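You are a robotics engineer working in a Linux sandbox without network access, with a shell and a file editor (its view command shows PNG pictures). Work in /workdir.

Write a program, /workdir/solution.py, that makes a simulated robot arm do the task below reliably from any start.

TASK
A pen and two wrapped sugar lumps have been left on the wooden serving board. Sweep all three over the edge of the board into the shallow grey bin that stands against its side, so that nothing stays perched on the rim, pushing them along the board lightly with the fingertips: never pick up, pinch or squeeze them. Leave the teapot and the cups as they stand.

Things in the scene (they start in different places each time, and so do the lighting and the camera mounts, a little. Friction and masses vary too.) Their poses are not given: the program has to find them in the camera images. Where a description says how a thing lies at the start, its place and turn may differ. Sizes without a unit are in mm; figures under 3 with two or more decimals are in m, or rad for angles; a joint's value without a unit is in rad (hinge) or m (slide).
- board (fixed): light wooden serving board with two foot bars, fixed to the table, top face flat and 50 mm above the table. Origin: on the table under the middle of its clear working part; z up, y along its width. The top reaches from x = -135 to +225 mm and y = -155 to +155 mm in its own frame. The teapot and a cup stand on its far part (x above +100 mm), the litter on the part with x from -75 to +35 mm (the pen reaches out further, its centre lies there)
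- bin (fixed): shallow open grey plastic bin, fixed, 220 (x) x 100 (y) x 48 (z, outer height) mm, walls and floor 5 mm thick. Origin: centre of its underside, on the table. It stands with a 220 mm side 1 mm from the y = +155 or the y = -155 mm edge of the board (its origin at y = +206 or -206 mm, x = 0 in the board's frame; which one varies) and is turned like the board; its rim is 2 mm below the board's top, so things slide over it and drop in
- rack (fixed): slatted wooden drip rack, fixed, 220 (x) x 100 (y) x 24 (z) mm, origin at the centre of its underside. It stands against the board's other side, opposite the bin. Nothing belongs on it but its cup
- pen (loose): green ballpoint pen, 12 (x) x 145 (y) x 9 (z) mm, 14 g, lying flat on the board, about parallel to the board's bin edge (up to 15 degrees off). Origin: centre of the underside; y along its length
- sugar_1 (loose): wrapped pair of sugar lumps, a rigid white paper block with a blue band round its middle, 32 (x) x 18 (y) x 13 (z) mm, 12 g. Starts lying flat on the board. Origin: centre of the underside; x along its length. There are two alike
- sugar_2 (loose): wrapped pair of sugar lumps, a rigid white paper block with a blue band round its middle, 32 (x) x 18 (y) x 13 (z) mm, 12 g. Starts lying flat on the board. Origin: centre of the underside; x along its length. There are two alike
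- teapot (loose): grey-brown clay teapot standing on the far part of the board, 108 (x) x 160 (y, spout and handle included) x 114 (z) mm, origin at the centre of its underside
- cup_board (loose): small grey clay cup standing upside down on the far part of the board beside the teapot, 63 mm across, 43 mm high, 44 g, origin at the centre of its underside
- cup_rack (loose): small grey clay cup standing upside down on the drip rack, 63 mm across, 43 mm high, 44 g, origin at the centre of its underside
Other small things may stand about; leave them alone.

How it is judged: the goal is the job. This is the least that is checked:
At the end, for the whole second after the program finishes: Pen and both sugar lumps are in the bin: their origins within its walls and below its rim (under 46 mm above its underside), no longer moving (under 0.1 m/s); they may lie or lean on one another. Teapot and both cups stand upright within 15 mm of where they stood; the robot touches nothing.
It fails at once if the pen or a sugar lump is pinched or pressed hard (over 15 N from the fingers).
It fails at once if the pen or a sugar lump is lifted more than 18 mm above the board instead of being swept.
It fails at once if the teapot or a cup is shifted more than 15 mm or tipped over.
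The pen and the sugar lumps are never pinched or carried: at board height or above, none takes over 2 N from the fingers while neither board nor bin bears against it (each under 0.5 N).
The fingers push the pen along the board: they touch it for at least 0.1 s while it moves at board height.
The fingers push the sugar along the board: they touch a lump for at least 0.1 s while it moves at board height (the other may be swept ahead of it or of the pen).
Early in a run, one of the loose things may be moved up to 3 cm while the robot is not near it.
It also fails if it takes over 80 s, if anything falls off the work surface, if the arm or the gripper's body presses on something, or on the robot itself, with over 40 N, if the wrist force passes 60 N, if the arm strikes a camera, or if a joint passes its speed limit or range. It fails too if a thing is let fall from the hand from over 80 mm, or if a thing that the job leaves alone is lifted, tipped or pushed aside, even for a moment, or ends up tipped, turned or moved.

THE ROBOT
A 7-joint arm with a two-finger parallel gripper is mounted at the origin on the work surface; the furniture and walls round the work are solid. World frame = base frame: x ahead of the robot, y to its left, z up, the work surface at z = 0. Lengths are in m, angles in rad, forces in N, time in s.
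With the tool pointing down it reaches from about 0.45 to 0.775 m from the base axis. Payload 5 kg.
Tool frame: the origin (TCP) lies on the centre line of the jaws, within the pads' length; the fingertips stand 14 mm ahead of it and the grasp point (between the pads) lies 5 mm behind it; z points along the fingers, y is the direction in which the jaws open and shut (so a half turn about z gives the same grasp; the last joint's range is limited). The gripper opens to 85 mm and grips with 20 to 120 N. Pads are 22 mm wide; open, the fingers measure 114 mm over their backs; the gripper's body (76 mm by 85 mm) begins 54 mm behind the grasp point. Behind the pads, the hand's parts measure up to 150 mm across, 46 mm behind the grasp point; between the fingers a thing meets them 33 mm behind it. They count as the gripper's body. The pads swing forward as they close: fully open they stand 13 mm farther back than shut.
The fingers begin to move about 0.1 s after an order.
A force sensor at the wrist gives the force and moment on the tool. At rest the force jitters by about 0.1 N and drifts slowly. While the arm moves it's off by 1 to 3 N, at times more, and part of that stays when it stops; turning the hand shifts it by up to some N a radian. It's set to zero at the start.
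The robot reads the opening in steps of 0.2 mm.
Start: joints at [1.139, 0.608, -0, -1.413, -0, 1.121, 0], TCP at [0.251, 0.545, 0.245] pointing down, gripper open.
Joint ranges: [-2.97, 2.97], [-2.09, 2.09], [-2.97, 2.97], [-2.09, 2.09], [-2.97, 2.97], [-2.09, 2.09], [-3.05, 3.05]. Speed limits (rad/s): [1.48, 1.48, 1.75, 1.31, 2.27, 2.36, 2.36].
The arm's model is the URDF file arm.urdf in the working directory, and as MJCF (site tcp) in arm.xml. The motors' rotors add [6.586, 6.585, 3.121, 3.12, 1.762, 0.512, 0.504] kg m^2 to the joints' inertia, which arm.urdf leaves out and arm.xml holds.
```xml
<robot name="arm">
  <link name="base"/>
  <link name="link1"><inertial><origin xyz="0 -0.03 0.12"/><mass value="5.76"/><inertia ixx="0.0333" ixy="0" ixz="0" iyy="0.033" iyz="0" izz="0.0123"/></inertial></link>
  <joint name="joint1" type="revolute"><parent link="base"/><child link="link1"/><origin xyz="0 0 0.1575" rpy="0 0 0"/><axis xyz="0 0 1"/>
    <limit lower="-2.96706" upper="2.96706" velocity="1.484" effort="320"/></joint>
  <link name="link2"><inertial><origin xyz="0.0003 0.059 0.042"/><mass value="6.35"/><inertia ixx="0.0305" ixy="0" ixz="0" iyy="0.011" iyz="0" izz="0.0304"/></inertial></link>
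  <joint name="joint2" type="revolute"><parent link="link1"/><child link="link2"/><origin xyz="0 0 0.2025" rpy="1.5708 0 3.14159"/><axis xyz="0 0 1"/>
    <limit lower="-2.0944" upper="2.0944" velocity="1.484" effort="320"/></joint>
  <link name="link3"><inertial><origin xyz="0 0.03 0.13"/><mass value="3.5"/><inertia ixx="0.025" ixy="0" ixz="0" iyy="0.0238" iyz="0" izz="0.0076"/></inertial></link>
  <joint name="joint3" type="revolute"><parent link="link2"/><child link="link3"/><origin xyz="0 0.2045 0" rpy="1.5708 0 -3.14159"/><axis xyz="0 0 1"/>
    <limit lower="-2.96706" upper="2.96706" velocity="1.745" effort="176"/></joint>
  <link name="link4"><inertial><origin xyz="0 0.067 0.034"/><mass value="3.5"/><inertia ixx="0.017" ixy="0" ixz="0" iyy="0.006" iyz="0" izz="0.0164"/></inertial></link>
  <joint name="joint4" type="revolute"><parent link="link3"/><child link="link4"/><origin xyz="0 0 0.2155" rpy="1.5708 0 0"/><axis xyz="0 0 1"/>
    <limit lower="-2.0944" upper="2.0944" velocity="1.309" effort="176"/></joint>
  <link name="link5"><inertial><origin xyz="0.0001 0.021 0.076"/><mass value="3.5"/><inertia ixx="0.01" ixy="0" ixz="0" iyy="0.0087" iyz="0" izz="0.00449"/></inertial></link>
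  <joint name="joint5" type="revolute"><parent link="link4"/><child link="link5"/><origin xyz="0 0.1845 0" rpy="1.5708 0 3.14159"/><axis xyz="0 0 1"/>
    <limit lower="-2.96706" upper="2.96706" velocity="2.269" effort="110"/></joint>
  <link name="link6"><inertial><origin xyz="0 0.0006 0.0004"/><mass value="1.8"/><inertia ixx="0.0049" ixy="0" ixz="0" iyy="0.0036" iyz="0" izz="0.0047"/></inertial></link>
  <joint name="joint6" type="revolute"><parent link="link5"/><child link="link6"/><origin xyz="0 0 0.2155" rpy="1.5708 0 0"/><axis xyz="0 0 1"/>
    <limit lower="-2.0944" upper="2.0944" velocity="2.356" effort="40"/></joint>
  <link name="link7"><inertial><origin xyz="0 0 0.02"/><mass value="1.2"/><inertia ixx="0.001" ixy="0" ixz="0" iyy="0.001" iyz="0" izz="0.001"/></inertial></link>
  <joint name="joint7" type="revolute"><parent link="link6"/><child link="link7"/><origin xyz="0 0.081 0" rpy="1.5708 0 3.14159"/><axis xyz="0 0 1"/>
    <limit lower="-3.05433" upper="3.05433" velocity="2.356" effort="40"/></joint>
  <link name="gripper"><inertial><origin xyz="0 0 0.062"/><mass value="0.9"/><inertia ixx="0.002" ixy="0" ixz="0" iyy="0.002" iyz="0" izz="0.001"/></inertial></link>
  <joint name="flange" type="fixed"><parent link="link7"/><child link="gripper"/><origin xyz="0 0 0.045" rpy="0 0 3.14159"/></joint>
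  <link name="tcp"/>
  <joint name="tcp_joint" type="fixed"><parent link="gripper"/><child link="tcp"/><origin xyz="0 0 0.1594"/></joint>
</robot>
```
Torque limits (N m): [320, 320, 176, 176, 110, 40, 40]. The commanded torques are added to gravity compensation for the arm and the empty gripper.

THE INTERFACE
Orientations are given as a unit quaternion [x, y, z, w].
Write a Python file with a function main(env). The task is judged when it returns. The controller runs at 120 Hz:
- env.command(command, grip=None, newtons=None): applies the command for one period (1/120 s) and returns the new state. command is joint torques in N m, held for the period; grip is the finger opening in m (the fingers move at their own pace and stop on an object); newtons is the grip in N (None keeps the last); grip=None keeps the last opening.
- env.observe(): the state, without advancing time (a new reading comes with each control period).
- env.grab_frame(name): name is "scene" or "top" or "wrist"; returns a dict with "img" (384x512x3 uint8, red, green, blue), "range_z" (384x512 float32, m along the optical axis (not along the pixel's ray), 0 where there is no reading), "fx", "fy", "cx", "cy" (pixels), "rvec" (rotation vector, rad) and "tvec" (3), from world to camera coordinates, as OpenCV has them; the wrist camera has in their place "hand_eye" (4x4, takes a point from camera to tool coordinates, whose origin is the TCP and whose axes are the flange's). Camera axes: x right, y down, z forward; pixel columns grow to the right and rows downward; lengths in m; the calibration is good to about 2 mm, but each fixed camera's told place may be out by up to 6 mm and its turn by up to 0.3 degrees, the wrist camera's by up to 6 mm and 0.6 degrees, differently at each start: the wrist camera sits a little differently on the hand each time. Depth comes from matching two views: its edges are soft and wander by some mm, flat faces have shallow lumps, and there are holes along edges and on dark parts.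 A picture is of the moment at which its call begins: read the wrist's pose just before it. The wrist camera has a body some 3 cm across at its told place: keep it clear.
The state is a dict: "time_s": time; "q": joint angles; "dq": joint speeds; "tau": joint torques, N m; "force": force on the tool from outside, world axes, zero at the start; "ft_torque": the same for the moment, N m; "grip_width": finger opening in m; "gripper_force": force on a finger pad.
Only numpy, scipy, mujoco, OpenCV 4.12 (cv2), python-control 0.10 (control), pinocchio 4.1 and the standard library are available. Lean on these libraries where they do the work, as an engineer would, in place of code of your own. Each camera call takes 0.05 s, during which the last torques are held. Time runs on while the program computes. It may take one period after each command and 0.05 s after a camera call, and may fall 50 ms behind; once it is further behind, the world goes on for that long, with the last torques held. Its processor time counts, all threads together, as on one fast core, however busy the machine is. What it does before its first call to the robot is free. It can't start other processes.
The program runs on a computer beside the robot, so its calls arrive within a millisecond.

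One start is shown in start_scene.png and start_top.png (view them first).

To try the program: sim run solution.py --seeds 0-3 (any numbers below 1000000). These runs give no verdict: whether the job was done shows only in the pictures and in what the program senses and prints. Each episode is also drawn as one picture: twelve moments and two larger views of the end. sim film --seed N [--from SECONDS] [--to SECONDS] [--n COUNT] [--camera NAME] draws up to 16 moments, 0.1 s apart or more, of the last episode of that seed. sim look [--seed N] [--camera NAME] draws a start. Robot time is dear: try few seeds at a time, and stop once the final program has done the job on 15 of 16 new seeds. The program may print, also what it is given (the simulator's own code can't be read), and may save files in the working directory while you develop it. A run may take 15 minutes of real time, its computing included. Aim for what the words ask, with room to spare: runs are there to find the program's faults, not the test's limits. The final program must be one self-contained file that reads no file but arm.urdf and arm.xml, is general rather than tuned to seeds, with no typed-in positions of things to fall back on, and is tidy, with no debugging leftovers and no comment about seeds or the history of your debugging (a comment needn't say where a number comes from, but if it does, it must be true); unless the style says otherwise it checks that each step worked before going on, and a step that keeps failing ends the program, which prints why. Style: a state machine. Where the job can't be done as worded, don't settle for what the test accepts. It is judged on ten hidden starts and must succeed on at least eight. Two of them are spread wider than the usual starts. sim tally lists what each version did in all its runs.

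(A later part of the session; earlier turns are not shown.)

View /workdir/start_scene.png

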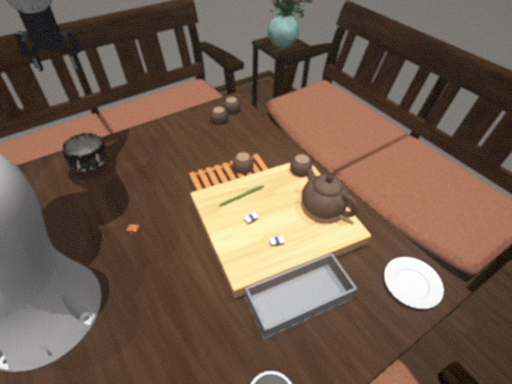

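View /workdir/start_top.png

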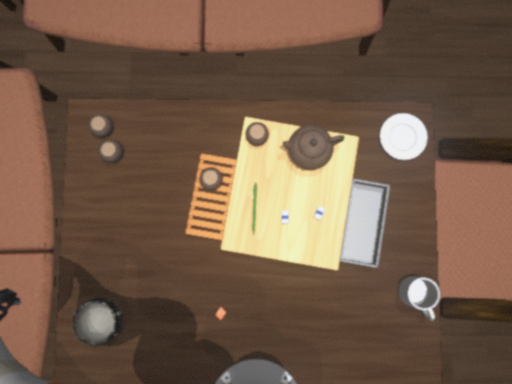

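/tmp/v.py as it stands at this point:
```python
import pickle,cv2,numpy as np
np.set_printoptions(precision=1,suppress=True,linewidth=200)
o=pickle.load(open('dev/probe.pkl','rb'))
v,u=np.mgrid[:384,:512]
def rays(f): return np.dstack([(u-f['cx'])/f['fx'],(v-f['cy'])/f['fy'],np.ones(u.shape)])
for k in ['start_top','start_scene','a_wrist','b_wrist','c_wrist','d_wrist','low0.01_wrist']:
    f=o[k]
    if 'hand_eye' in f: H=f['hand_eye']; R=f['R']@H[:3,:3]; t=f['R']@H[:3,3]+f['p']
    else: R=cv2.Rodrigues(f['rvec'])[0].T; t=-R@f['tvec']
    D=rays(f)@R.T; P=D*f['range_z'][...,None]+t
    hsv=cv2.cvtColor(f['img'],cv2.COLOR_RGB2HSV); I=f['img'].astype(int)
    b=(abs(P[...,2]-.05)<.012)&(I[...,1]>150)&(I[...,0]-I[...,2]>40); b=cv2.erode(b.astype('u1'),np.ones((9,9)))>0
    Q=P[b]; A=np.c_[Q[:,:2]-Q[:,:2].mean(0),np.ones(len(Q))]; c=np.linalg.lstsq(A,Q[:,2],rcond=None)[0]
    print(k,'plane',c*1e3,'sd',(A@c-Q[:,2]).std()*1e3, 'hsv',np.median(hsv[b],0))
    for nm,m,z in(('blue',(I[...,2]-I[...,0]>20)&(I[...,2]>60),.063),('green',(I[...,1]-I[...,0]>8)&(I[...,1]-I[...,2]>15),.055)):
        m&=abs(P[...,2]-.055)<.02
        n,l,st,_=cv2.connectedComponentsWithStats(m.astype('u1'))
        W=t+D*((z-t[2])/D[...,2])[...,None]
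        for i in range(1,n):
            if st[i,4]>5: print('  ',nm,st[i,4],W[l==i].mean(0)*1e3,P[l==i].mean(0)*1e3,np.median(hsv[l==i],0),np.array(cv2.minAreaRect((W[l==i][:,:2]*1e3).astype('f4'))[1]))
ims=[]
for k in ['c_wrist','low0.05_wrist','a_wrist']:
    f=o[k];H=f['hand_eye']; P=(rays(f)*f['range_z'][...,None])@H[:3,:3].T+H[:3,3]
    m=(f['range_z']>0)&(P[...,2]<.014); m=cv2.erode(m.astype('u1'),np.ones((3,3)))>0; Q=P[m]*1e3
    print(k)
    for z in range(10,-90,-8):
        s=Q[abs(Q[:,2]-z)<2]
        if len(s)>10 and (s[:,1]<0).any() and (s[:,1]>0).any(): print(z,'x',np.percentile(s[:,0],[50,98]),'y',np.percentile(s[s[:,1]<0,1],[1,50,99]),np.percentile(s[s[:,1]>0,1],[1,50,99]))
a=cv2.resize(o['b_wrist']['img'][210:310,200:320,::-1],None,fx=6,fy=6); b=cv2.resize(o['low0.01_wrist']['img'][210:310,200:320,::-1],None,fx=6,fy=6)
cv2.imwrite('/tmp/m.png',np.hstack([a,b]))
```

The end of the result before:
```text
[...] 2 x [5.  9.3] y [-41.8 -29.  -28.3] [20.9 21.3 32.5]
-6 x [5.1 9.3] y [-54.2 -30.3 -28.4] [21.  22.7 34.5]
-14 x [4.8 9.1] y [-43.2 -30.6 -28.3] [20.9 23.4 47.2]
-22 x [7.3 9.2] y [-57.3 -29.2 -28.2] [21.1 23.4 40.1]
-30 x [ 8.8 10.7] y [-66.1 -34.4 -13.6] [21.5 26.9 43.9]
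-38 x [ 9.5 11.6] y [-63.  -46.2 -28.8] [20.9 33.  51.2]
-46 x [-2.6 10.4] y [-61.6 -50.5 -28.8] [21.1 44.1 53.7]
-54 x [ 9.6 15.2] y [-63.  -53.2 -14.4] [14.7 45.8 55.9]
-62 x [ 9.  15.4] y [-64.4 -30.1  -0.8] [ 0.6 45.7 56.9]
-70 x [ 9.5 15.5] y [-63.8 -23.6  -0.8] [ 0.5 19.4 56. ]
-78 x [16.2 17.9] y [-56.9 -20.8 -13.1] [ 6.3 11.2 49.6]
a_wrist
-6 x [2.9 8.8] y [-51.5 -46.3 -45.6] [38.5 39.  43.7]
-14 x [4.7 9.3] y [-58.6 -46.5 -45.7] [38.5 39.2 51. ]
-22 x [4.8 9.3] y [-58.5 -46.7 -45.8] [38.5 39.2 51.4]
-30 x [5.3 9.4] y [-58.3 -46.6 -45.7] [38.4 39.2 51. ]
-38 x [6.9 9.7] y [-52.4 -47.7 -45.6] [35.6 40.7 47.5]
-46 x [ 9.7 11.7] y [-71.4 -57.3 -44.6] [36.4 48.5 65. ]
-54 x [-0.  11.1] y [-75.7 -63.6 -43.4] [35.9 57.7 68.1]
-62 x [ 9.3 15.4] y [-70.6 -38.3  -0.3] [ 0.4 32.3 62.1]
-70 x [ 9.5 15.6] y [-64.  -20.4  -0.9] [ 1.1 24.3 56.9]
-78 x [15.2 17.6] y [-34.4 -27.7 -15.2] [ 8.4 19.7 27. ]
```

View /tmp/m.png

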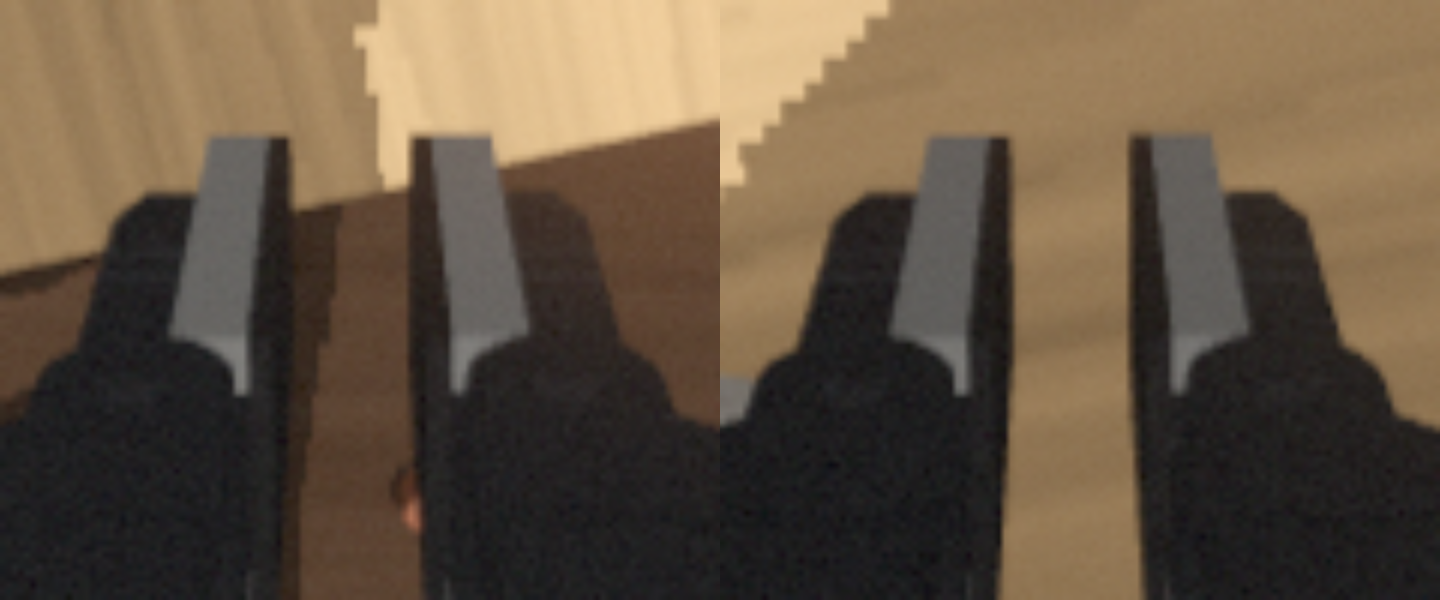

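```bash
cd /workdir; cat > solution.py <<'EOF'
"""Sweep a pen and two sugar lumps off a serving board into the bin at its side.

The top camera finds the board and the bin. The wrist camera then surveys the
board before every stroke. A stroke is one slow, straight push with the
fingertips just clear of the wood; the jaws never move near the litter.

    LOCATE -> SURVEY -> PLAN -> APPROACH -> LOWER -> PUSH -> RETREAT -> SURVEY
    SURVEY (board clear) -> INSPECT -> DONE
    a step that keeps failing -> ABORT

A hand pose is (x, y, z, yaw): the point between the shut fingertips and the
heading of the tool's x axis, on which side the wrist camera sits. Planning is
done in the board's frame. Units are m, rad, s and N.
"""
from collections import Counter
from dataclasses import dataclass
from enum import Enum, auto

import cv2
import mujoco
import numpy as np
from scipy.optimize import least_squares
from scipy.spatial import cKDTree
from scipy.spatial.transform import Rotation

# Scene, in the board's frame.
BOARD_TOP = 0.050
BOARD_NEAR, BOARD_FAR, BOARD_EDGE = -0.135, 0.225, 0.155
BIN_Y, BIN_RIM, BIN_FLOOR = 0.206, 0.048, 0.005
BIN_INSIDE = np.array([0.105, 0.045])   # half sizes
PEN_HALF = 0.0725

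# Robot.
DT = 1 / 120
SPEED_LIMITS = np.array([1.48, 1.48, 1.75, 1.31, 2.27, 2.36, 2.36])
KP, KD, KI = 900.0, 55.0, 4000.0
TIP_AHEAD = 0.014                       # shut fingertips ahead of the TCP
WRIST_TO_TIP = 0.299
WRIST_MIN_RADIUS = 0.43                 # any nearer, the elbow runs out of range
PAD_HALF_WIDTH, PAD_THICKNESS = 0.011, 0.0075
GRIP_FORCE = 20.0
SHUT, LUMP_GAP, PEN_GAP, OPEN = 0.0, 0.012, 0.050, 0.085
TIP_REACH = {SHUT: 0.0141, LUMP_GAP: 0.0143, PEN_GAP: 0.0110}   # the pads swing back as they open

# Motion and planning.
SURVEY_HEIGHT, TRAVEL_HEIGHT = 0.295, 0.185   # both above the teapot
SKIM = 0.0015                           # fingertips above the board in a stroke
PUSH_SPEED, LOWER_SPEED, TRAVEL_SPEED = 0.05, 0.035, 0.25
FORCE_STOP = 6.0
STAGING_Y = 0.105                       # the pen is checked here before it goes over
RELEASE_Y = 0.175                       # strokes into the bin end here
CROCKERY_MARGIN, LITTER_MARGIN = 0.008, 0.004
MAX_FAILURES = 4
LAST_STROKE_TIME = 64.0


class Failure(Exception):
    """The job cannot go on; the message says why."""


def unit(angle):
    return np.array([np.cos(angle), np.sin(angle)])


def planar_rotation(angle):
    return np.column_stack([unit(angle), unit(angle + np.pi / 2)])


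# ----------------------------------------------------------------------- arm

def tool_frame(pose):
    """TCP position and rotation for a world hand pose.

    The hand points down, but leans outward where the elbow could not fold enough.
    """
    radius = np.hypot(pose[0], pose[1])
    blend = 0.005
    shortfall = blend * np.logaddexp(0.0, (WRIST_MIN_RADIUS - radius) / blend)
    lean = np.arcsin(shortfall / WRIST_TO_TIP) * np.array([-pose[1], pose[0], 0.0]) / radius
    c, s = unit(pose[3])
    rotation = Rotation.from_rotvec(lean).as_matrix() @ [[c, s, 0], [s, -c, 0], [0, 0, -1]]
    return pose[:3] - TIP_AHEAD * rotation[:, 2], rotation


class Arm:
    """Computed-torque tracking of world hand poses."""

    def __init__(self, env):
        self.model = mujoco.MjModel.from_xml_path("arm.xml")
        self.model.opt.gravity[:] = 0.0   # the robot compensates gravity itself
        self.data = mujoco.MjData(self.model)
        self.site = self.model.site("tcp").id
        self.env = env
        self.state = env.observe()
        position, rotation = self.tcp()
        self.pose = np.append(position + TIP_AHEAD * rotation[:, 2],
                              np.arctan2(rotation[1, 0], rotation[0, 0]))
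        self.q_ref = self.solve(self.pose, self.state["q"])
        self.dq_ref = np.zeros(7)
        self.integral = np.zeros(7)
        self.gap = OPEN

    def forward(self, q):
        self.data.qpos[:] = q
        mujoco.mj_kinematics(self.model, self.data)
        return (self.data.site_xpos[self.site].copy(),
                self.data.site_xmat[self.site].reshape(3, 3).copy())

    def tcp(self):
        return self.forward(self.state["q"])

    def solve(self, pose, guess, iterations=3):
        """Inverse kinematics by Newton steps, with the redundant third joint at zero."""
        goal_position, goal_rotation = tool_frame(pose)
        q = np.array(guess, float)
        jacobian = np.zeros((7, 7))
        jacobian[6, 2] = 1.0
        for _ in range(iterations):
            position, rotation = self.forward(q)
            mujoco.mj_comPos(self.model, self.data)
            mujoco.mj_jacSite(self.model, self.data, jacobian[:3], jacobian[3:6], self.site)
            turn = Rotation.from_matrix(goal_rotation @ rotation.T).as_rotvec()
            q += np.linalg.solve(jacobian, np.r_[goal_position - position, turn, -q[2]])
        return q

    def joint_path(self, poses):
        """Joint angles along poses that lead on from the present one; None if out of reach."""
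        low, high = self.model.jnt_range.T
        path, q = [], self.q_ref
        for pose in poses:
            q = self.solve(pose, q)
            miss = np.linalg.norm(self.forward(q)[0] - tool_frame(pose)[0])
            if miss > 0.001 or np.any(q < low + 0.04) or np.any(q > high - 0.04):
                return None
            path.append(q)
        return np.array(path)

    def step(self, pose):
        """Run one control period, at the end of which the hand is due at the pose."""
        q_next = self.solve(pose, self.q_ref, iterations=2)
        dq_next = (q_next - self.q_ref) / DT
        error = self.q_ref - self.state["q"]
        self.integral = np.clip(self.integral + error * DT, -0.001, 0.001)
        self.data.qpos[:] = self.state["q"]
        self.data.qvel[:] = self.state["dq"]
        self.data.qacc[:] = (np.clip((dq_next - self.dq_ref) / DT, -10.0, 10.0)
                             + KD * ((dq_next + self.dq_ref) / 2 - self.state["dq"])
                             + KP * error + KI * self.integral)
        mujoco.mj_inverse(self.model, self.data)
        self.pose, self.q_ref, self.dq_ref = pose, q_next, dq_next
        self.state = self.env.command(self.data.qfrc_inverse.copy(),
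                                      grip=self.gap, newtons=GRIP_FORCE)

    def hold(self, seconds):
        """Stand still; returns the mean wrist force."""
        forces = []
        for _ in range(round(seconds / DT)):
            self.step(self.pose)
            forces.append(self.state["force"])
        return np.mean(forces, axis=0)

    def travel(self, goal):
        """Minimum-jerk straight move in free space, within 60 % of the joints' speed limits."""
        start, samples = self.pose, 12
        path = self.joint_path(np.linspace(start, goal, samples + 1))
        if path is None:
            raise Failure(f"the pose {np.round(goal, 3)} is out of reach")
        joint_time = samples * np.max(np.abs(np.diff(path, axis=0)) / SPEED_LIMITS)
        duration = max(0.7, 1.875 * joint_time / 0.6,
                       np.linalg.norm(goal[:3] - start[:3]) / TRAVEL_SPEED)
        for u in np.linspace(0, 1, round(duration / DT)):
            self.step(start + (goal - start) * u ** 3 * (10 - 15 * u + 6 * u ** 2))
        if np.linalg.norm(self.tcp()[0] - tool_frame(goal)[0]) > 0.003:
            raise Failure("the arm did not arrive where it was sent")

    def travel_vertically(self, height):
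        self.travel(np.r_[self.pose[:2], height, self.pose[3]])

    def creep(self, path, speed):
        """Follow path(0..1) at a steady speed; stops and returns False if the hand is resisted."""
        rest_force = self.hold(0.1)
        length = np.linalg.norm(path(1.0)[:3] - path(0.0)[:3])
        pace = np.convolve(np.ones(round(length / speed / DT) + 1), np.hanning(round(0.3 / DT)))
        for u in np.cumsum(pace) / pace.sum():
            self.step(path(u))
            if np.linalg.norm(self.state["force"] - rest_force) > FORCE_STOP:
                return False
        return True

    def grab(self, camera):
        """A frame taken at rest, and the TCP position and rotation at that moment."""
        self.hold(0.1)
        position, rotation = self.tcp()
        frame = self.env.grab_frame(camera)
        self.state = self.env.observe()
        return frame, position, rotation


# ---------------------------------------------------------------- perception

@dataclass
class Board:
    origin: np.ndarray
    yaw: float
    side: int   # sign of y at the bin's edge

    def from_world(self, points):
        local = points.copy()
        local[..., :2] = (points[..., :2] - self.origin) @ planar_rotation(self.yaw)
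        return local

    def world_pose(self, xy, z, yaw):
        return np.r_[self.origin + planar_rotation(self.yaw) @ xy, z, self.yaw + yaw]

    @property
    def toward_bin(self):
        return self.side * np.pi / 2


@dataclass
class Item:
    """A piece of litter at board height."""
    kind: str            # "pen", "sugar", or "pen end" for a pen that sticks out of the bin
    centre: np.ndarray
    points: np.ndarray
    angle: float = 0.0   # of the pen's length


def camera_points(frame):
    """The depth image as points in the camera's frame, NaN where there is no reading."""
    depth = cv2.medianBlur(frame["range_z"], 3)
    depth[depth <= 0] = np.nan
    rows, columns = np.indices(depth.shape, sparse=True)
    return np.dstack([(columns - frame["cx"]) / frame["fx"] * depth,
                      (rows - frame["cy"]) / frame["fy"] * depth, depth])


def transform(points, rotation, shift):
    return cv2.transform(points, np.column_stack([rotation, shift]))


def tool_points(frame):
    hand_eye = np.asarray(frame["hand_eye"])
    return transform(camera_points(frame), hand_eye[:3, :3], hand_eye[:3, 3])


def morph(mask, operation, size):
    return cv2.morphologyEx(mask.astype(np.uint8), operation, np.ones((size, size), np.uint8)) > 0


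def blobs(mask, min_pixels):
    """Masks of the connected regions, largest first."""
    _, labels, stats, _ = cv2.connectedComponentsWithStats(mask.astype(np.uint8))
    areas = stats[1:, cv2.CC_STAT_AREA]
    return [labels == i + 1 for i in np.argsort(-areas) if areas[i] >= min_pixels]


def fit_rectangle(points):
    """Centre, length, width and direction (within a quarter turn of x) of the points' footprint."""
    centre, (a, b), degrees = cv2.minAreaRect((points[:, :2] * 1000).astype(np.float32))
    angle = np.radians(degrees if a >= b else degrees + 90)
    angle = (angle + np.pi / 2) % np.pi - np.pi / 2
    return np.array(centre) / 1000, max(a, b) / 1000, min(a, b) / 1000, angle


def thin_out(points, cell):
    keys = np.round(points / cell).astype(np.int64) @ [1, 1 << 16, 1 << 32]
    return points[np.unique(keys, return_index=True)[1]]


def in_hsv_range(image, low, high):
    return cv2.inRange(cv2.cvtColor(image, cv2.COLOR_RGB2HSV), low, high) > 0


def is_wood(image):
    return in_hsv_range(image, (12, 45, 110), (32, 190, 255))


def is_green(image):
    return in_hsv_range(image, (35, 60, 30), (85, 255, 255))


def blueness(image):
    red, _, blue = cv2.split(cv2.blur(image, (3, 3)).astype(np.float32))
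    return (blue - red) / (blue + red + 20)


def over_bin(points, side, margin=0.0):
    return ((np.abs(points[..., 0]) < BIN_INSIDE[0] + margin)
            & (np.abs(points[..., 1] - side * BIN_Y) < BIN_INSIDE[1] + margin))


def find_board(frame):
    """The board's pose and the bin's side from the top camera, or None."""
    rotation = cv2.Rodrigues(np.asarray(frame["rvec"], float))[0].T
    points = transform(camera_points(frame), rotation, -rotation @ np.ravel(frame["tvec"]))
    top = is_wood(frame["img"]) & (np.abs(points[..., 2] - BOARD_TOP) < 0.018)
    regions = blobs(morph(top, cv2.MORPH_OPEN, 5), 3000)
    if not regions:
        return None
    centre, length, width, yaw = fit_rectangle(points[regions[0]])
    if abs(length - (BOARD_FAR - BOARD_NEAR)) > 0.025 or abs(width - 2 * BOARD_EDGE) > 0.025:
        return None
    board = Board(centre - unit(yaw) * (BOARD_FAR + BOARD_NEAR) / 2, yaw, 0)
    # The bin is grey, while the rack opposite is strongly coloured.
    local = board.from_world(points)
    saturation = cv2.cvtColor(frame["img"], cv2.COLOR_RGB2HSV)[..., 1]
    board.side = min((1, -1), key=lambda side: np.median(saturation[over_bin(local, side)]))
    return board


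def find_camera_offset(frame):
    """The wrist camera's mounting error in tool x and y, from where it sees the open pads."""
    points = tool_points(frame)
    x, y, z = np.moveaxis(points, -1, 0)
    pads = (np.abs(z + 0.015) < 0.006) & (np.abs(x) < 0.025) & (np.abs(y) < 0.07)
    pads = points[morph(pads, cv2.MORPH_ERODE, 3)]
    left, right = pads[pads[:, 1] < 0, 1], pads[pads[:, 1] > 0, 1]
    if min(len(left), len(right)) < 30:
        return None
    offset = np.array([np.percentile(pads[:, 0], 97) - PAD_HALF_WIDTH,
                       (np.percentile(left, 85) + np.percentile(right, 15)) / 2, 0.0])
    return offset if np.linalg.norm(offset) < 0.012 else None


def wrist_cloud(frame, position, rotation, camera_offset):
    """World points of a wrist frame, without the hand and levelled on the board's top."""
    points = tool_points(frame)
    points[morph(points[..., 2] < 0.03, cv2.MORPH_DILATE, 15)] = np.nan
    points = transform(points, rotation, -rotation @ camera_offset)
    sample = points[::6, ::6][is_wood(frame["img"])[::6, ::6]]
    design = np.column_stack([sample[:, :2], np.ones(len(sample))])
    plane = np.array([0.0, 0.0, BOARD_TOP - position[2]])
    for tolerance in (0.014, 0.003):
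        on_top = np.abs(design @ plane - sample[:, 2]) < tolerance
        if on_top.sum() < 100:
            raise Failure("the wrist camera does not see the board")
        plane = np.linalg.lstsq(design[on_top], sample[on_top, 2], rcond=None)[0]
    level = Rotation.from_rotvec([-plane[1], plane[0], 0.0]).as_matrix()
    return transform(points, level, np.r_[position[:2], BOARD_TOP - plane[2]])


def refine_board(board, image, points):
    """Fit the board's near and side edges to their outline in a wrist view (world points)."""
    top = is_wood(image) & (np.abs(points[..., 2] - BOARD_TOP) < 0.008)
    contours, _ = cv2.findContours(morph(top, cv2.MORPH_OPEN, 3).astype(np.uint8),
                                   cv2.RETR_EXTERNAL, cv2.CHAIN_APPROX_NONE)
    columns, rows = max(contours, key=cv2.contourArea)[::3, 0].T
    outline = points[rows, columns, :2]

    def edge_distance(guess, xy):
        x, y = ((xy - guess[:2]) @ planar_rotation(guess[2])).T
        return np.maximum(BOARD_NEAR - x, np.abs(y) - BOARD_EDGE)

    guess = np.r_[board.origin, board.yaw]
    outline = outline[np.abs(edge_distance(guess, outline)) < 0.02]
    fit = least_squares(edge_distance, guess, args=(outline,), loss="cauchy", f_scale=0.003)
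    if np.sum(np.abs(fit.fun) < 0.004) < 80:
        return None
    return Board(fit.x[:2], fit.x[2], board.side)


def find_pen(image, points, side):
    """The pen, if any of it is at board height."""
    x, y, z = np.moveaxis(points, -1, 0)
    region = ((np.abs(x) < 0.2) & (np.abs(y) < BOARD_EDGE + 0.02)) | over_bin(points, side, 0.05)
    parts = blobs(is_green(image) & region & (z < BOARD_TOP + 0.06), 25)
    if not parts:
        return None
    green = points[np.any(parts, axis=0)]
    high = green[green[:, 2] > BIN_RIM]
    if len(high) < 25:
        return None
    centre, length, _, angle = fit_rectangle(high)
    if len(high) < 0.8 * len(green) and side * green[:, 1].mean() > BOARD_EDGE:
        return Item("pen end", centre, thin_out(high, 0.002))
    # The metal tip is not green, and may be at either end.
    reach = max(length / 2, min(2 * PEN_HALF - length / 2, length / 2 + 0.012))
    axis = centre + np.outer(np.linspace(-reach, reach, 60), unit(angle))
    axis = np.column_stack([axis, np.full(len(axis), BOARD_TOP + 0.005)])
    return Item("pen", centre, thin_out(np.vstack([high, axis]), 0.002), angle)


def find_litter(image, points, side):
    """Litter on the board or the bin's rim, and the points of all else that stands as high."""
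    height = points[..., 2] - BOARD_TOP
    raised = morph(height > 0.006, cv2.MORPH_OPEN, 3)
    low = raised & (height < 0.036) & ~morph(is_green(image), cv2.MORPH_DILATE, 5)
    band = blueness(image) > 0.03
    items = []
    for blob in blobs(morph(low, cv2.MORPH_OPEN, 5), 60):
        centre, length, _, _ = fit_rectangle(points[blob])
        on_board = abs(centre[1]) < BOARD_EDGE and BOARD_NEAR < centre[0] < BOARD_FAR
        if (on_board or over_bin(centre, side, 0.01)) and length < 0.08 and band[blob].mean() > 0.1:
            items.append(Item("sugar", centre, thin_out(points[blob], 0.002)))
    pen = find_pen(image, points, side)
    if pen:
        items.append(pen)
    obstacles = thin_out(points[raised & (np.abs(points[..., 0]) < 0.3)], 0.004)
    for item in items:
        distance, _ = cKDTree(item.points).query(obstacles, distance_upper_bound=0.01)
        obstacles = obstacles[np.isinf(distance)]
    return items, obstacles


def count_in_bin(image, points, side):
    """How many pens and sugar lumps show inside the bin, below its rim."""
    inside = over_bin(points, side, 0.004) & (points[..., 2] < BIN_RIM - 0.004)
    if not inside.any():
        return 0, 0
    tint = blueness(image)
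    green = inside & is_green(image)
    blue = inside & ~morph(green, cv2.MORPH_DILATE, 3) & (tint > np.median(tint[inside]) + 0.08)
    bands = blobs(morph(morph(blue, cv2.MORPH_OPEN, 3), cv2.MORPH_CLOSE, 5), 30)
    return int(green.sum() > 150), len(bands)


# ------------------------------------------------------------------ planning

@dataclass
class Stroke:
    item: Item
    start: np.ndarray
    end: np.ndarray
    yaw: float
    gap: float

    def pose(self, board, u):
        """World hand pose a share u along the stroke, its lowest corner skimming the board."""
        pose = board.world_pose(self.start + u * (self.end - self.start), BOARD_TOP + SKIM, self.yaw)
        corner = [PAD_HALF_WIDTH, self.gap / 2 + PAD_THICKNESS, TIP_REACH[self.gap] - TIP_AHEAD]
        pose[2] += np.abs(tool_frame(pose)[1][2]) @ corner
        return pose

    def hover_pose(self, board):
        return board.world_pose(self.start, TRAVEL_HEIGHT, self.yaw)

    def clearance(self, board, u, points):
        """Least distance from the hand, a share u along the stroke, to board-frame points."""
        position, rotation = tool_frame(self.pose(board, u))
        rotation = Rotation.from_euler("z", -board.yaw).as_matrix() @ rotation
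        local = (points - board.from_world(position)) @ rotation
        boxes = np.array([   # centre and half sizes in the tool frame
            [0.0, 0.0, -0.006, PAD_HALF_WIDTH, self.gap / 2 + 0.013, 0.020],   # fingers
            [0.0, 0.0, -0.038, 0.015, self.gap / 2 + 0.038, 0.012],            # lower links
            [0.0, 0.0, -0.075, 0.020, 0.062, 0.025],                           # knuckles
            [0.0, 0.0, -0.130, 0.038, 0.043, 0.071],                           # body
            [0.066, 0.0, -0.128, 0.021, 0.021, 0.021]])                        # camera
        outside = np.maximum(np.abs(local[:, None] - boxes[:, :3]) - boxes[:, 3:], 0.0)
        return np.linalg.norm(outside, axis=2).min(initial=np.inf)


def flat_yaw(heading, board):
    """Hand yaw that leads with the back of a finger, within the last joint's range."""
    options = (heading + np.array([0.5, 1.5]) * np.pi) % (2 * np.pi) - np.pi
    return options[np.argmin(np.abs(options - board.toward_bin / 2))]


def lump_pushes(item, board, used_spots):
    """Pushes for a small item, each (cost, point pushed through, end, yaw, gap)."""
    run = max(RELEASE_Y - board.side * item.centre[1], 0.02)
    for slant in np.radians(np.arange(-50, 51, 5)):
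        heading = board.toward_bin + slant
        end = item.centre + unit(heading) * run / np.cos(slant)
        if abs(end[0]) > BIN_INSIDE[0] - 0.035 or not over_bin(end, board.side):
            continue
        crowding = sum(max(0.0, 0.045 - abs(end[0] - x)) for x in used_spots)
        cost = abs(slant) + 15 * crowding + 20 * max(0.0, abs(end[0]) - 0.05)
        yield cost, item.centre, end, heading, LUMP_GAP
        yield cost + 1.0, item.centre, end, flat_yaw(heading, board), SHUT
    # Failing those, a nudge along the board may give it a free run.
    if board.side * item.centre[1] < BOARD_EDGE - 0.01:
        for shift in (-0.04, 0.04):
            end = item.centre + [shift, 0.0]
            if -0.07 < end[0] < 0.04:
                yield 4.0, item.centre, end, board.toward_bin, SHUT


def pen_pushes(item, board):
    """Pushes for the pen, which must reach the edge parallel to it and centred on the bin."""
    x, progress = item.centre[0], board.side * item.centre[1]
    run = STAGING_Y - progress
    for shift in (0.0, -0.012, 0.012):
        through, penalty = item.centre + [shift, 0.0], 20 * abs(shift)
        if abs(x) < BIN_INSIDE[0] - PEN_HALF - 0.008:
            # Over the edge, the spread fingers squaring it up on the way.
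            cost = 0.0 if abs(x) < 0.012 and run < 0.05 else 2.0
            yield (cost + penalty, through, np.array([through[0], board.side * RELEASE_Y]),
                   board.toward_bin, PEN_GAP)
        if run > 0.015:
            # Slantwise to the staging line.
            wanted = board.side * np.arctan2(x, run)
            slant = np.clip(wanted, -0.5, 0.5)
            end = through + unit(board.toward_bin + slant) * (run / np.cos(slant) - 0.015)
            cost = 0.5 if slant == wanted else 1.5
            yield cost + penalty, through, end, board.toward_bin + 0.6 * slant, PEN_GAP
    if abs(x) > 0.008:
        # Lengthwise, by one end, until it is centred.
        direction = -np.sign(x) * unit(item.angle)
        through = item.centre - direction * PEN_HALF
        end = through + direction * (abs(x) - PAD_THICKNESS)
        if abs(item.centre[1] + direction[1] * abs(x)) < BOARD_EDGE - 0.01:
            yield 1.0, through - direction * 0.005, end, board.toward_bin + item.angle, SHUT


def candidate_strokes(items, board, used_spots):
    """Strokes in order of preference: the item nearest the bin first, then the simplest push."""
    for item in sorted(items, key=lambda item: -board.side * item.centre[1]):
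        pushes = pen_pushes(item, board) if item.kind == "pen" else lump_pushes(item, board, used_spots)
        for _, through, end, yaw, gap in sorted(pushes, key=lambda push: push[0]):
            back = (through - end) / np.linalg.norm(through - end)
            for standoff in (0.010, 0.006):
                stroke = Stroke(item, through, end, yaw, gap)
                while (room := stroke.clearance(board, 0.0, item.points)) < standoff:
                    stroke.start = stroke.start + back * max(standoff - room, 0.001)
                yield stroke


def is_clear(stroke, board, items, obstacles):
    """The fingers come down on nothing, and neither hand nor item then meets the crockery."""
    if any(stroke.clearance(board, 0.0, item.points) < LITTER_MARGIN for item in items):
        return False
    sweep = stroke.end - stroke.start
    shares = np.linspace(0, 1, int(np.linalg.norm(sweep) / 0.015) + 2)
    if any(stroke.clearance(board, u, obstacles) < CROCKERY_MARGIN for u in shares):
        return False
    swept = thin_out(stroke.item.points, 0.006) + shares[:, None, None] * np.r_[sweep, 0.0]
    distance, _ = cKDTree(obstacles).query(swept, distance_upper_bound=CROCKERY_MARGIN)
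    return bool(np.isinf(distance).all())


# ------------------------------------------------------------- state machine

class State(Enum):
    LOCATE = auto()
    SURVEY = auto()
    PLAN = auto()
    APPROACH = auto()
    LOWER = auto()
    PUSH = auto()
    RETREAT = auto()
    INSPECT = auto()
    ABORT = auto()
    DONE = auto()


class Sweeper:
    """One method for each state: it does the step, checks it and returns the next state."""

    def __init__(self, env):
        self.arm = Arm(env)
        self.board = None
        self.camera_offset = None
        self.items = []
        self.obstacles = None
        self.stroke = None
        self.pushed = None      # the item of the last stroke, until a survey has checked on it
        self.used_spots = []    # where along the bin lumps have been dropped
        self.failures = Counter()

    def run(self):
        steps = {State.LOCATE: self.locate, State.SURVEY: self.survey, State.PLAN: self.plan,
                 State.APPROACH: self.approach, State.LOWER: self.lower, State.PUSH: self.push,
                 State.RETREAT: self.retreat, State.INSPECT: self.inspect, State.ABORT: self.abort}
        state = State.LOCATE
        while state is not State.DONE:
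            try:
                state = steps[state]()
            except Failure as failure:
                self.say(f"giving up in {state.name}: {failure}")
                state = State.DONE if state is State.ABORT else State.ABORT

    def say(self, message):
        print(f"[{self.arm.state['time_s']:5.1f} s] {message}")

    def retry(self, reason, state):
        """Count a failed step and go on at the given state, unless it keeps failing."""
        self.failures[reason] += 1
        if self.failures[reason] >= MAX_FAILURES:
            raise Failure(f"{reason} ({MAX_FAILURES} times)")
        self.say(f"{reason}; trying again")
        return state

    def look(self):
        """The wrist camera's image and world points."""
        frame, position, rotation = self.arm.grab("wrist")
        return frame["img"], wrist_cloud(frame, position, rotation, self.camera_offset)

    def still_there(self, item):
        return any(other.kind == item.kind and np.linalg.norm(other.centre - item.centre) < 0.005
                   for other in self.items)

    def locate(self):
        self.camera_offset = find_camera_offset(self.arm.grab("wrist")[0])
        if self.camera_offset is None:
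            return self.retry("the wrist camera does not see the finger pads", State.LOCATE)
        self.board = find_board(self.arm.grab("top")[0])
        if self.board is None:
            return self.retry("the top camera does not see the board", State.LOCATE)
        return State.SURVEY

    def survey(self):
        """Look at the board's whole width between the open fingers."""
        self.arm.gap = OPEN
        self.arm.travel(self.board.world_pose([-0.02, 0.03 * self.board.side],
                                              SURVEY_HEIGHT, self.board.toward_bin))
        image, points = self.look()
        board = refine_board(self.board, image, points)
        if board is None:
            return self.retry("the board's edges are not where expected", State.SURVEY)
        self.board = board
        self.arm.hold(0.05)
        self.items, self.obstacles = find_litter(image, board.from_world(points), board.side)
        pushed, self.pushed = self.pushed, None
        if pushed and self.still_there(pushed):
            return self.retry(f"the {pushed.kind} did not move", State.PLAN)
        return State.PLAN if self.items else State.INSPECT

    def plan(self):
        left = ", ".join(item.kind for item in self.items)
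        if self.arm.state["time_s"] > LAST_STROKE_TIME:
            raise Failure(f"out of time; not in the bin: {left}")
        for stroke in candidate_strokes(self.items, self.board, self.used_spots):
            self.arm.hold(DT)   # keeps the servo running through a long search
            if is_clear(stroke, self.board, self.items, self.obstacles) and self.can_reach(stroke):
                self.stroke = stroke
                return State.APPROACH
        return self.retry(f"no safe stroke for: {left}", State.SURVEY)

    def can_reach(self, stroke):
        poses = [*np.linspace(self.arm.pose, stroke.hover_pose(self.board), 6),
                 *(stroke.pose(self.board, u) for u in np.linspace(0, 1, 5))]
        return self.arm.joint_path(poses) is not None

    def approach(self):
        """Set the jaws above the stroke's start, and make sure that nothing has moved."""
        self.arm.gap = self.stroke.gap
        self.arm.travel(self.stroke.hover_pose(self.board))
        self.arm.hold(0.15)
        image, points = self.look()
        if abs(self.arm.state["grip_width"] - self.stroke.gap) > 0.002:
            return self.retry("the jaws did not reach their opening", State.APPROACH)
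        self.items, obstacles = find_litter(image, self.board.from_world(points), self.board.side)
        if not self.still_there(self.stroke.item):
            return self.retry(f"the {self.stroke.item.kind} is not where it was", State.SURVEY)
        self.arm.hold(0.05)
        if not is_clear(self.stroke, self.board, self.items, obstacles, slack=0.002):
            return self.retry("the stroke is no longer clear", State.SURVEY)
        return State.LOWER

    def lower(self):
        landing = self.stroke.pose(self.board, 0.0)
        self.arm.travel_vertically(landing[2] + 0.018)
        above = self.arm.pose
        if not self.arm.creep(lambda u: above + u * (landing - above), LOWER_SPEED):
            return self.retry("the fingers met something on the way down", State.RETREAT)
        return State.PUSH

    def push(self):
        stroke = self.stroke
        self.say(f"pushing the {stroke.item.kind} at {np.round(stroke.item.centre, 3)}, "
                 f"fingers to {np.round(stroke.end, 3)}")
        if not self.arm.creep(lambda u: stroke.pose(self.board, u), PUSH_SPEED):
            return self.retry("the push met resistance", State.RETREAT)
        self.pushed = stroke.item
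        if stroke.item.kind == "sugar" and over_bin(stroke.end, self.board.side):
            self.used_spots.append(stroke.end[0])
        return State.RETREAT

    def retreat(self):
        """Draw back before rising, so that the fingers cannot drag the item up."""
        here = self.arm.pose
        back = self.stroke.pose(self.board, 0.0)[:2] - here[:2]
        step = np.r_[back * 0.005 / max(np.linalg.norm(back), 0.005), 0.001, 0.0]
        self.arm.creep(lambda u: here + u * step, PUSH_SPEED)
        self.arm.travel_vertically(TRAVEL_HEIGHT)
        return State.SURVEY

    def inspect(self):
        """Look into the bin, from a new place on each try: all three in it, none on its rim."""
        reason = "the board is clear, but not all three things show in the bin"
        x = (0.0, -0.06, 0.06)[self.failures[reason] % 3]
        self.arm.travel(self.board.world_pose([x, RELEASE_Y * self.board.side],
                                              TRAVEL_HEIGHT, self.board.toward_bin))
        image, points = self.look()
        points = self.board.from_world(points)
        self.arm.hold(0.05)
        self.items, self.obstacles = find_litter(image, points, self.board.side)
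        if self.items:
            return self.retry("something is perched on the rim", State.PLAN)
        pens, lumps = count_in_bin(image, points, self.board.side)
        if pens < 1 or lumps < 2:
            return self.retry(reason, State.INSPECT)
        self.arm.hold(0.3)
        self.say("done: the pen and both sugar lumps are in the bin")
        return State.DONE

    def abort(self):
        """Leave the hand at rest, clear of everything."""
        self.arm.travel_vertically(max(self.arm.pose[2], TRAVEL_HEIGHT))
        self.arm.hold(0.3)
        return State.DONE


def main(env):
    cv2.setNumThreads(1)
    Sweeper(env).run()
EOF
python3 - <<'EOF'
s=open('/workdir/solution.py').read()
s=s.replace('''def is_clear(stroke, board, items, obstacles):
    """The fingers come down on nothing, and neither hand nor item then meets the crockery."""
    if any(stroke.clearance(board, 0.0, item.points) < LITTER_MARGIN for''','''def is_clear(stroke, board, items, obstacles, slack=0.0):
    """The fingers come down on nothing, and neither hand nor item then meets the crockery.

    The slack comes off the margins, to allow for noise when a stroke is checked again.
    """
    if any(stroke.clearance(board, 0.0, item.points) < LITTER_MARGIN - slack for''').replace("< CROCKERY_MARGIN for","< CROCKERY_MARGIN - slack for").replace("bound=CROCKERY_MARGIN)","bound=CROCKERY_MARGIN - slack)").replace("BIN_Y, BIN_RIM, BIN_FLOOR = 0.206, 0.048, 0.005","BIN_Y, BIN_RIM = 0.206, 0.048")
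open('/workdir/solution.py','w').write(s)
EOF
cat > dev/tail.py <<'EOF'

import pickle
def main(env):
    cv2.setNumThreads(1)
    S=Sweeper(env); frames=[]; log=[]
    g=S.arm.grab
    def grab(c):
        r=g(c); frames.append((c,S.arm.state['time_s'],r,None if S.board is None else (S.board.origin,S.board.yaw,S.board.side),S.camera_offset)); return r
    S.arm.grab=grab
    st=S.arm.step
    def step(p):
        st(p); s=S.arm.state; log.append(np.r_[s['time_s'],S.arm.tcp()[0]-tool_frame(p)[0],s['force'],s['gripper_force']])
    S.arm.step=step
    cr=S.arm.creep
    def creep(path,v):
        n=len(log); r=cr(path,v); L=np.array(log[n:])
        if len(L)>125: print('    creep err mm',np.round(abs(L[:,1:4]).max(0)*1e3,2),'dF',np.linalg.norm(L[:,4:7]-L[:12,4:7].mean(0),axis=1).max().round(2),'pad',L[:,7].max().round(2),'gap',S.stroke.gap,'r',np.hypot(*path(0.)[:2]).round(3),'clear',round(min(S.stroke.clearance(S.board,u,S.obstacles) for u in np.linspace(0,1,8)),3))
        return r
    S.arm.creep=creep
    sv=S.survey
    def survey():
        r=sv(); print('    survey',S.board.origin.round(4),round(S.board.yaw,3),S.board.side,[(i.kind,(i.centre*1e3).round().tolist(),round(np.degrees(i.angle))) for i in S.items]); return r
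    S.survey=survey
    if 'hook' in globals(): hook(S)
    try: S.run()
    finally:
        L=np.array(log); name='dev/run_%d.pkl'%(abs(frames[1][2][0]['tvec'][0])*1e7)
        print(name,'max gap',np.diff(L[:,0]).max().round(3),'offset',S.camera_offset,'top board',frames[2][3])
        pickle.dump((frames,L),open(name,'wb'))
EOF
cat solution.py dev/tail.py > dev/logged.py; sim run dev/logged.py --seeds 1-3
```

```text
seed 1: ran (39.03 s)
  peaks (forces smoothed over 0.04 s; joint_speed as a share of its limit): {'wrist_N': 4.2, 'joint_speed': 0.57}
  printed:
        survey [0.4795 0.1084] 0.223 1 [('sugar', [-25.0, 83.0], 0), ('sugar', [-35.0, -87.0], 0), ('pen', [-16.0, -4.0], -6)]
    [  5.3 s] pushing the sugar at [-0.025  0.083], fingers to [-0.025  0.175]
        creep err mm [0.02 0.02 0.02] dF 1.55 pad 0.05 gap 0.012 r 0.469 clear 0.084
        survey [0.4795 0.1083] 0.224 1 [('sugar', [-36.0, -86.0], 0), ('pen', [-16.0, -3.0], -5)]
    [ 13.0 s] pushing the pen at [-0.016 -0.003], fingers to [-0.002  0.09 ]
        creep err mm [0.03 0.03 0.02] dF 1.39 pad 0.04 gap 0.05 r 0.473 clear 0.058
        survey [0.4792 0.1084] 0.226 1 [('sugar', [-36.0, -86.0], 0), ('pen', [0.0, 105.0], -5)]
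    [ 20.6 s] pushing the pen at [0.    0.105], fingers to [0.    0.175]
        creep err mm [0.03 0.03 0.02] dF 1.66 pad 0.07 gap 0.05 r 0.497 clear 0.061
        survey [0.4796 0.1083] 0.225 1 [('sugar', [-36.0, -87.0], 0)]
    [ 27.8 s] pushing the sugar at [-0.036 -0.087], fingers to [0.034 0.175]
        creep err mm [0.03 0.03 0.02] dF 1.37 pad 0.08 gap 0.012 r 0.463 clear 0.046
        survey [0.4795 0.1084] 0.224 1 []
    [ 37.7 s] done: the pen and both sugar lumps are in the bin
    dev/run_221830.pkl max gap 0.058 offset [-0.00198439 -0.00364278  0.        ] top board (array([0.47526306, 0.1170058 ]), np.float64(0.21433879453868387), 1)
seed 2: ran (39.14 s)
  peaks (forces smoothed over 0.04 s; joint_speed as a share of its limit): {'wrist_N': 4.16, 'joint_speed': 0.58}
  printed:
        survey [0.5236 0.0338] -0.212 1 [('sugar', [-14.0, 97.0], 0), ('sugar', [-42.0, -2.0], 0), ('pen', [-36.0, -93.0], -2)]
    [  5.6 s] pushing the sugar at [-0.014  0.097], fingers to [-0.014  0.175]
        creep err mm [0.03 0.05 0.03] dF 1.47 pad 0.06 gap 0.012 r 0.532 clear 0.075
        survey [0.5238 0.0338] -0.211 1 [('sugar', [-43.0, -3.0], 0), ('pen', [-37.0, -93.0], -2)]
    [ 13.1 s] pushing the sugar at [-0.043 -0.003], fingers to [-0.043  0.175]
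        creep err mm [0.03 0.03 0.02] dF 1.29 pad 0.07 gap 0.012 r 0.475 clear 0.082
        survey [0.5238 0.0338] -0.208 1 [('pen', [-36.0, -93.0], -2)]
    [ 22.6 s] pushing the pen at [-0.036 -0.093], fingers to [-0.003  0.09 ]
        creep err mm [0.03 0.05 0.02] dF 1.21 pad 0.07 gap 0.05 r 0.464 clear 0.042
        survey [0.5236 0.0335] -0.21 1 [('pen', [1.0, 106.0], -7)]
    [ 32.1 s] pushing the pen at [0.001 0.106], fingers to [0.001 0.175]
        creep err mm [0.03 0.04 0.03] dF 1.4 pad 0.08 gap 0.05 r 0.551 clear 0.059
        survey [0.5238 0.0339] -0.209 1 []
    [ 37.8 s] done: the pen and both sugar lumps are in the bin
    dev/run_336012.pkl max gap 0.058 offset [-0.00429014  0.00116744  0.        ] top board (array([0.52879839, 0.03514865]), np.float64(-0.2040982743570563), 1)
seed 3: ran (34.15 s)
  peaks (forces smoothed over 0.04 s; joint_speed as a share of its limit): {'wrist_N': 4.19, 'joint_speed': 0.6}
  printed:
        survey [0.5953 0.0217] 0.041 1 [('sugar', [-21.0, -2.0], 0), ('sugar', [-35.0, -98.0], 0), ('pen', [9.0, 86.0], 7)]
    [  5.7 s] pushing the pen at [0.009 0.086], fingers to [0.009 0.175]
        creep err mm [0.02 0.04 0.02] dF 1.43 pad 0.04 gap 0.05 r 0.607 clear 0.048
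        survey [0.5951 0.0221] 0.042 1 [('sugar', [-21.0, -2.0], 0), ('sugar', [-34.0, -99.0], 0)]
    [ 13.2 s] pushing the sugar at [-0.021 -0.002], fingers to [-0.021  0.175]
        creep err mm [0.03 0.03 0.02] dF 1.36 pad 0.04 gap 0.012 r 0.576 clear 0.066
        survey [0.5951 0.0214] 0.041 1 [('sugar', [-35.0, -100.0], 0)]
    [ 22.7 s] pushing the sugar at [-0.035 -0.1  ], fingers to [0.039 0.175]
        creep err mm [0.03 0.05 0.03] dF 1.37 pad 0.04 gap 0.012 r 0.568 clear 0.038
        survey [0.5949 0.0217] 0.042 1 []
    [ 32.9 s] done: the pen and both sugar lumps are in the bin
    dev/run_233790.pkl max gap 0.058 offset [0.00052881 0.00070389 0.        ] top board (array([0.59357451, 0.01501508]), np.float64(0.03711349253977558), 1)
seed 1 drawn, picture: /workdir/pics/film_4_1.png
seed 2 drawn, picture: /workdir/pics/film_4_2.png
seed 3 drawn, picture: /workdir/pics/film_4_3.png
3 run
```

View /workdir/pics/film_4_1.png

```bash
cd /workdir; cat > dev/ends.py <<'EOF'
import sys,pickle,glob,os,cv2,numpy as np
sys.path.insert(0,'.'); from solution import *
fs=sorted(glob.glob('dev/run_*.pkl'),key=os.path.getmtime)[-int(sys.argv[1]):]
im=[]
for f in fs:
    fr,L=pickle.load(open(f,'rb')); c,t,(F,p,R),b,off=fr[-1]; B=Board(*b)
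    P=B.from_world(wrist_cloud(F,p,R,off)); ins=over_bin(P,B.side,.004)&(P[...,2]<.044); T=blueness(F['img']); g=ins&is_green(F['img'])
    print(f,count_in_bin(F['img'],P,B.side),'tint',np.percentile(T[ins],[50,90,99,99.9]).round(2),'pen z',P[g][:,2].mean().round(3),'x',P[g][:,0].min().round(3),P[g][:,0].max().round(3),[(int(m.sum()),np.nanmean(P[m],0).round(3).tolist()) for m in blobs(ins&(T>np.median(T[ins])+.08)&~morph(g,cv2.MORPH_DILATE,3),10)])
    i=F['img'][...,::-1].copy(); cv2.putText(i,f[8:-4],(5,375),0,.7,(255,255,255)); im.append(i)
while len(im)%3: im.append(im[0]*0)
cv2.imwrite('/tmp/m.png',np.vstack([np.hstack(im[i:i+3]) for i in range(0,len(im),3)]))
EOF
python3 dev/ends.py 3
```

View /tmp/m.png

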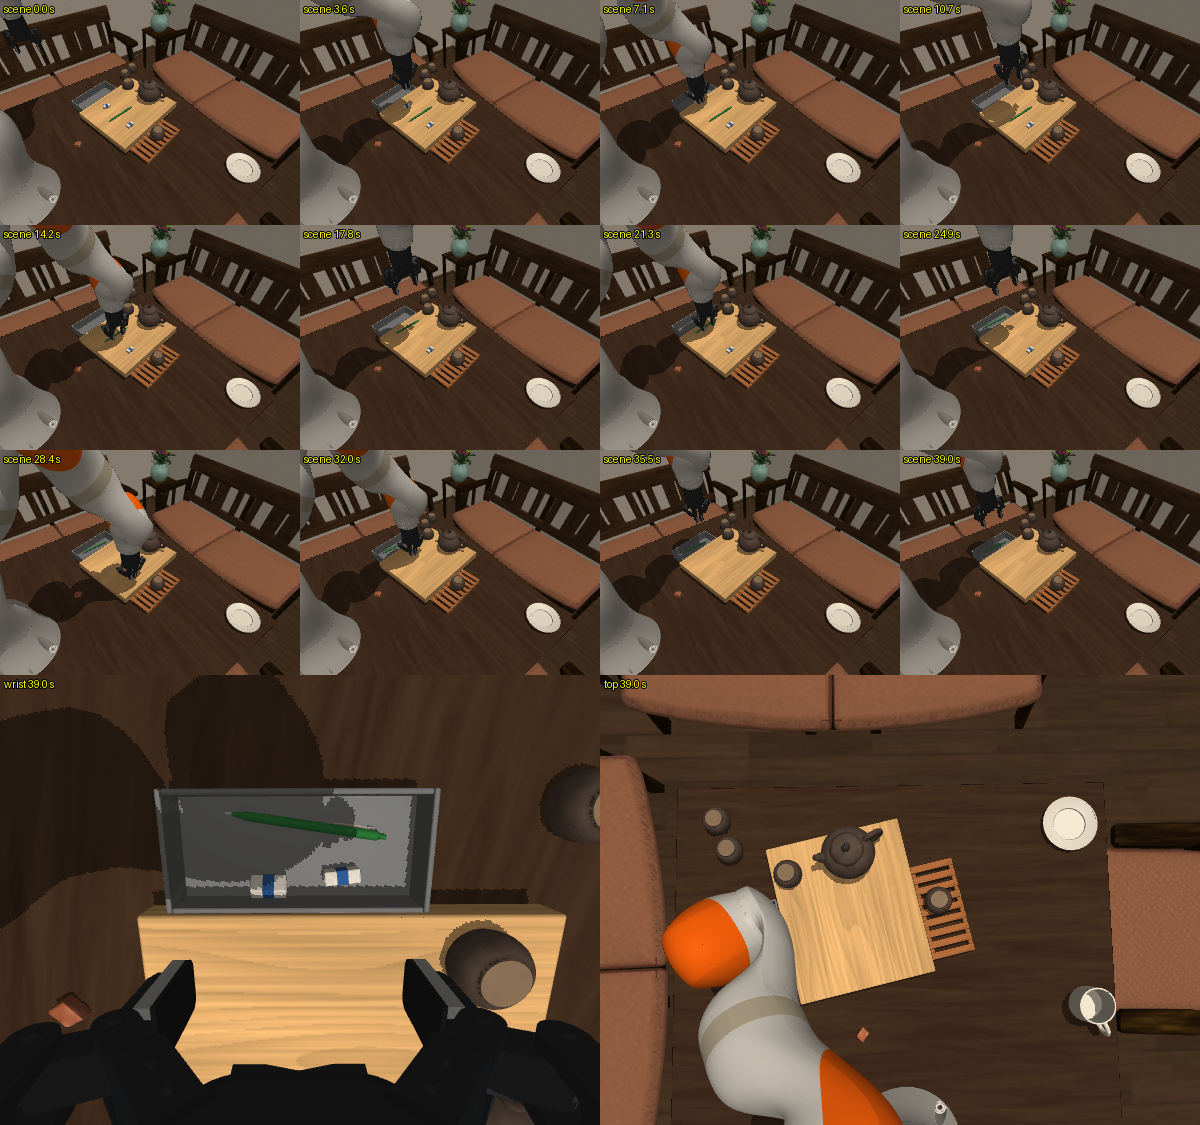

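```text
dev/run_233790.pkl (1, 2) tint [-0.    0.    0.36  0.39] pen z 0.012 x -0.058 0.077 [(217, [-0.03, 0.174, 0.021]), (213, [0.035, 0.173, 0.028])]
dev/run_336012.pkl (1, 2) tint [-0.01 -0.    0.27  0.4 ] pen z 0.012 x -0.068 0.071 [(170, [-0.041, 0.17, 0.02]), (151, [-0.004, 0.171, 0.022])]
dev/run_221830.pkl (1, 2) tint [-0.01 -0.    0.19  0.27] pen z 0.014 x -0.059 0.078 [(186, [-0.028, 0.175, 0.022]), (146, [0.038, 0.184, 0.022])]
```

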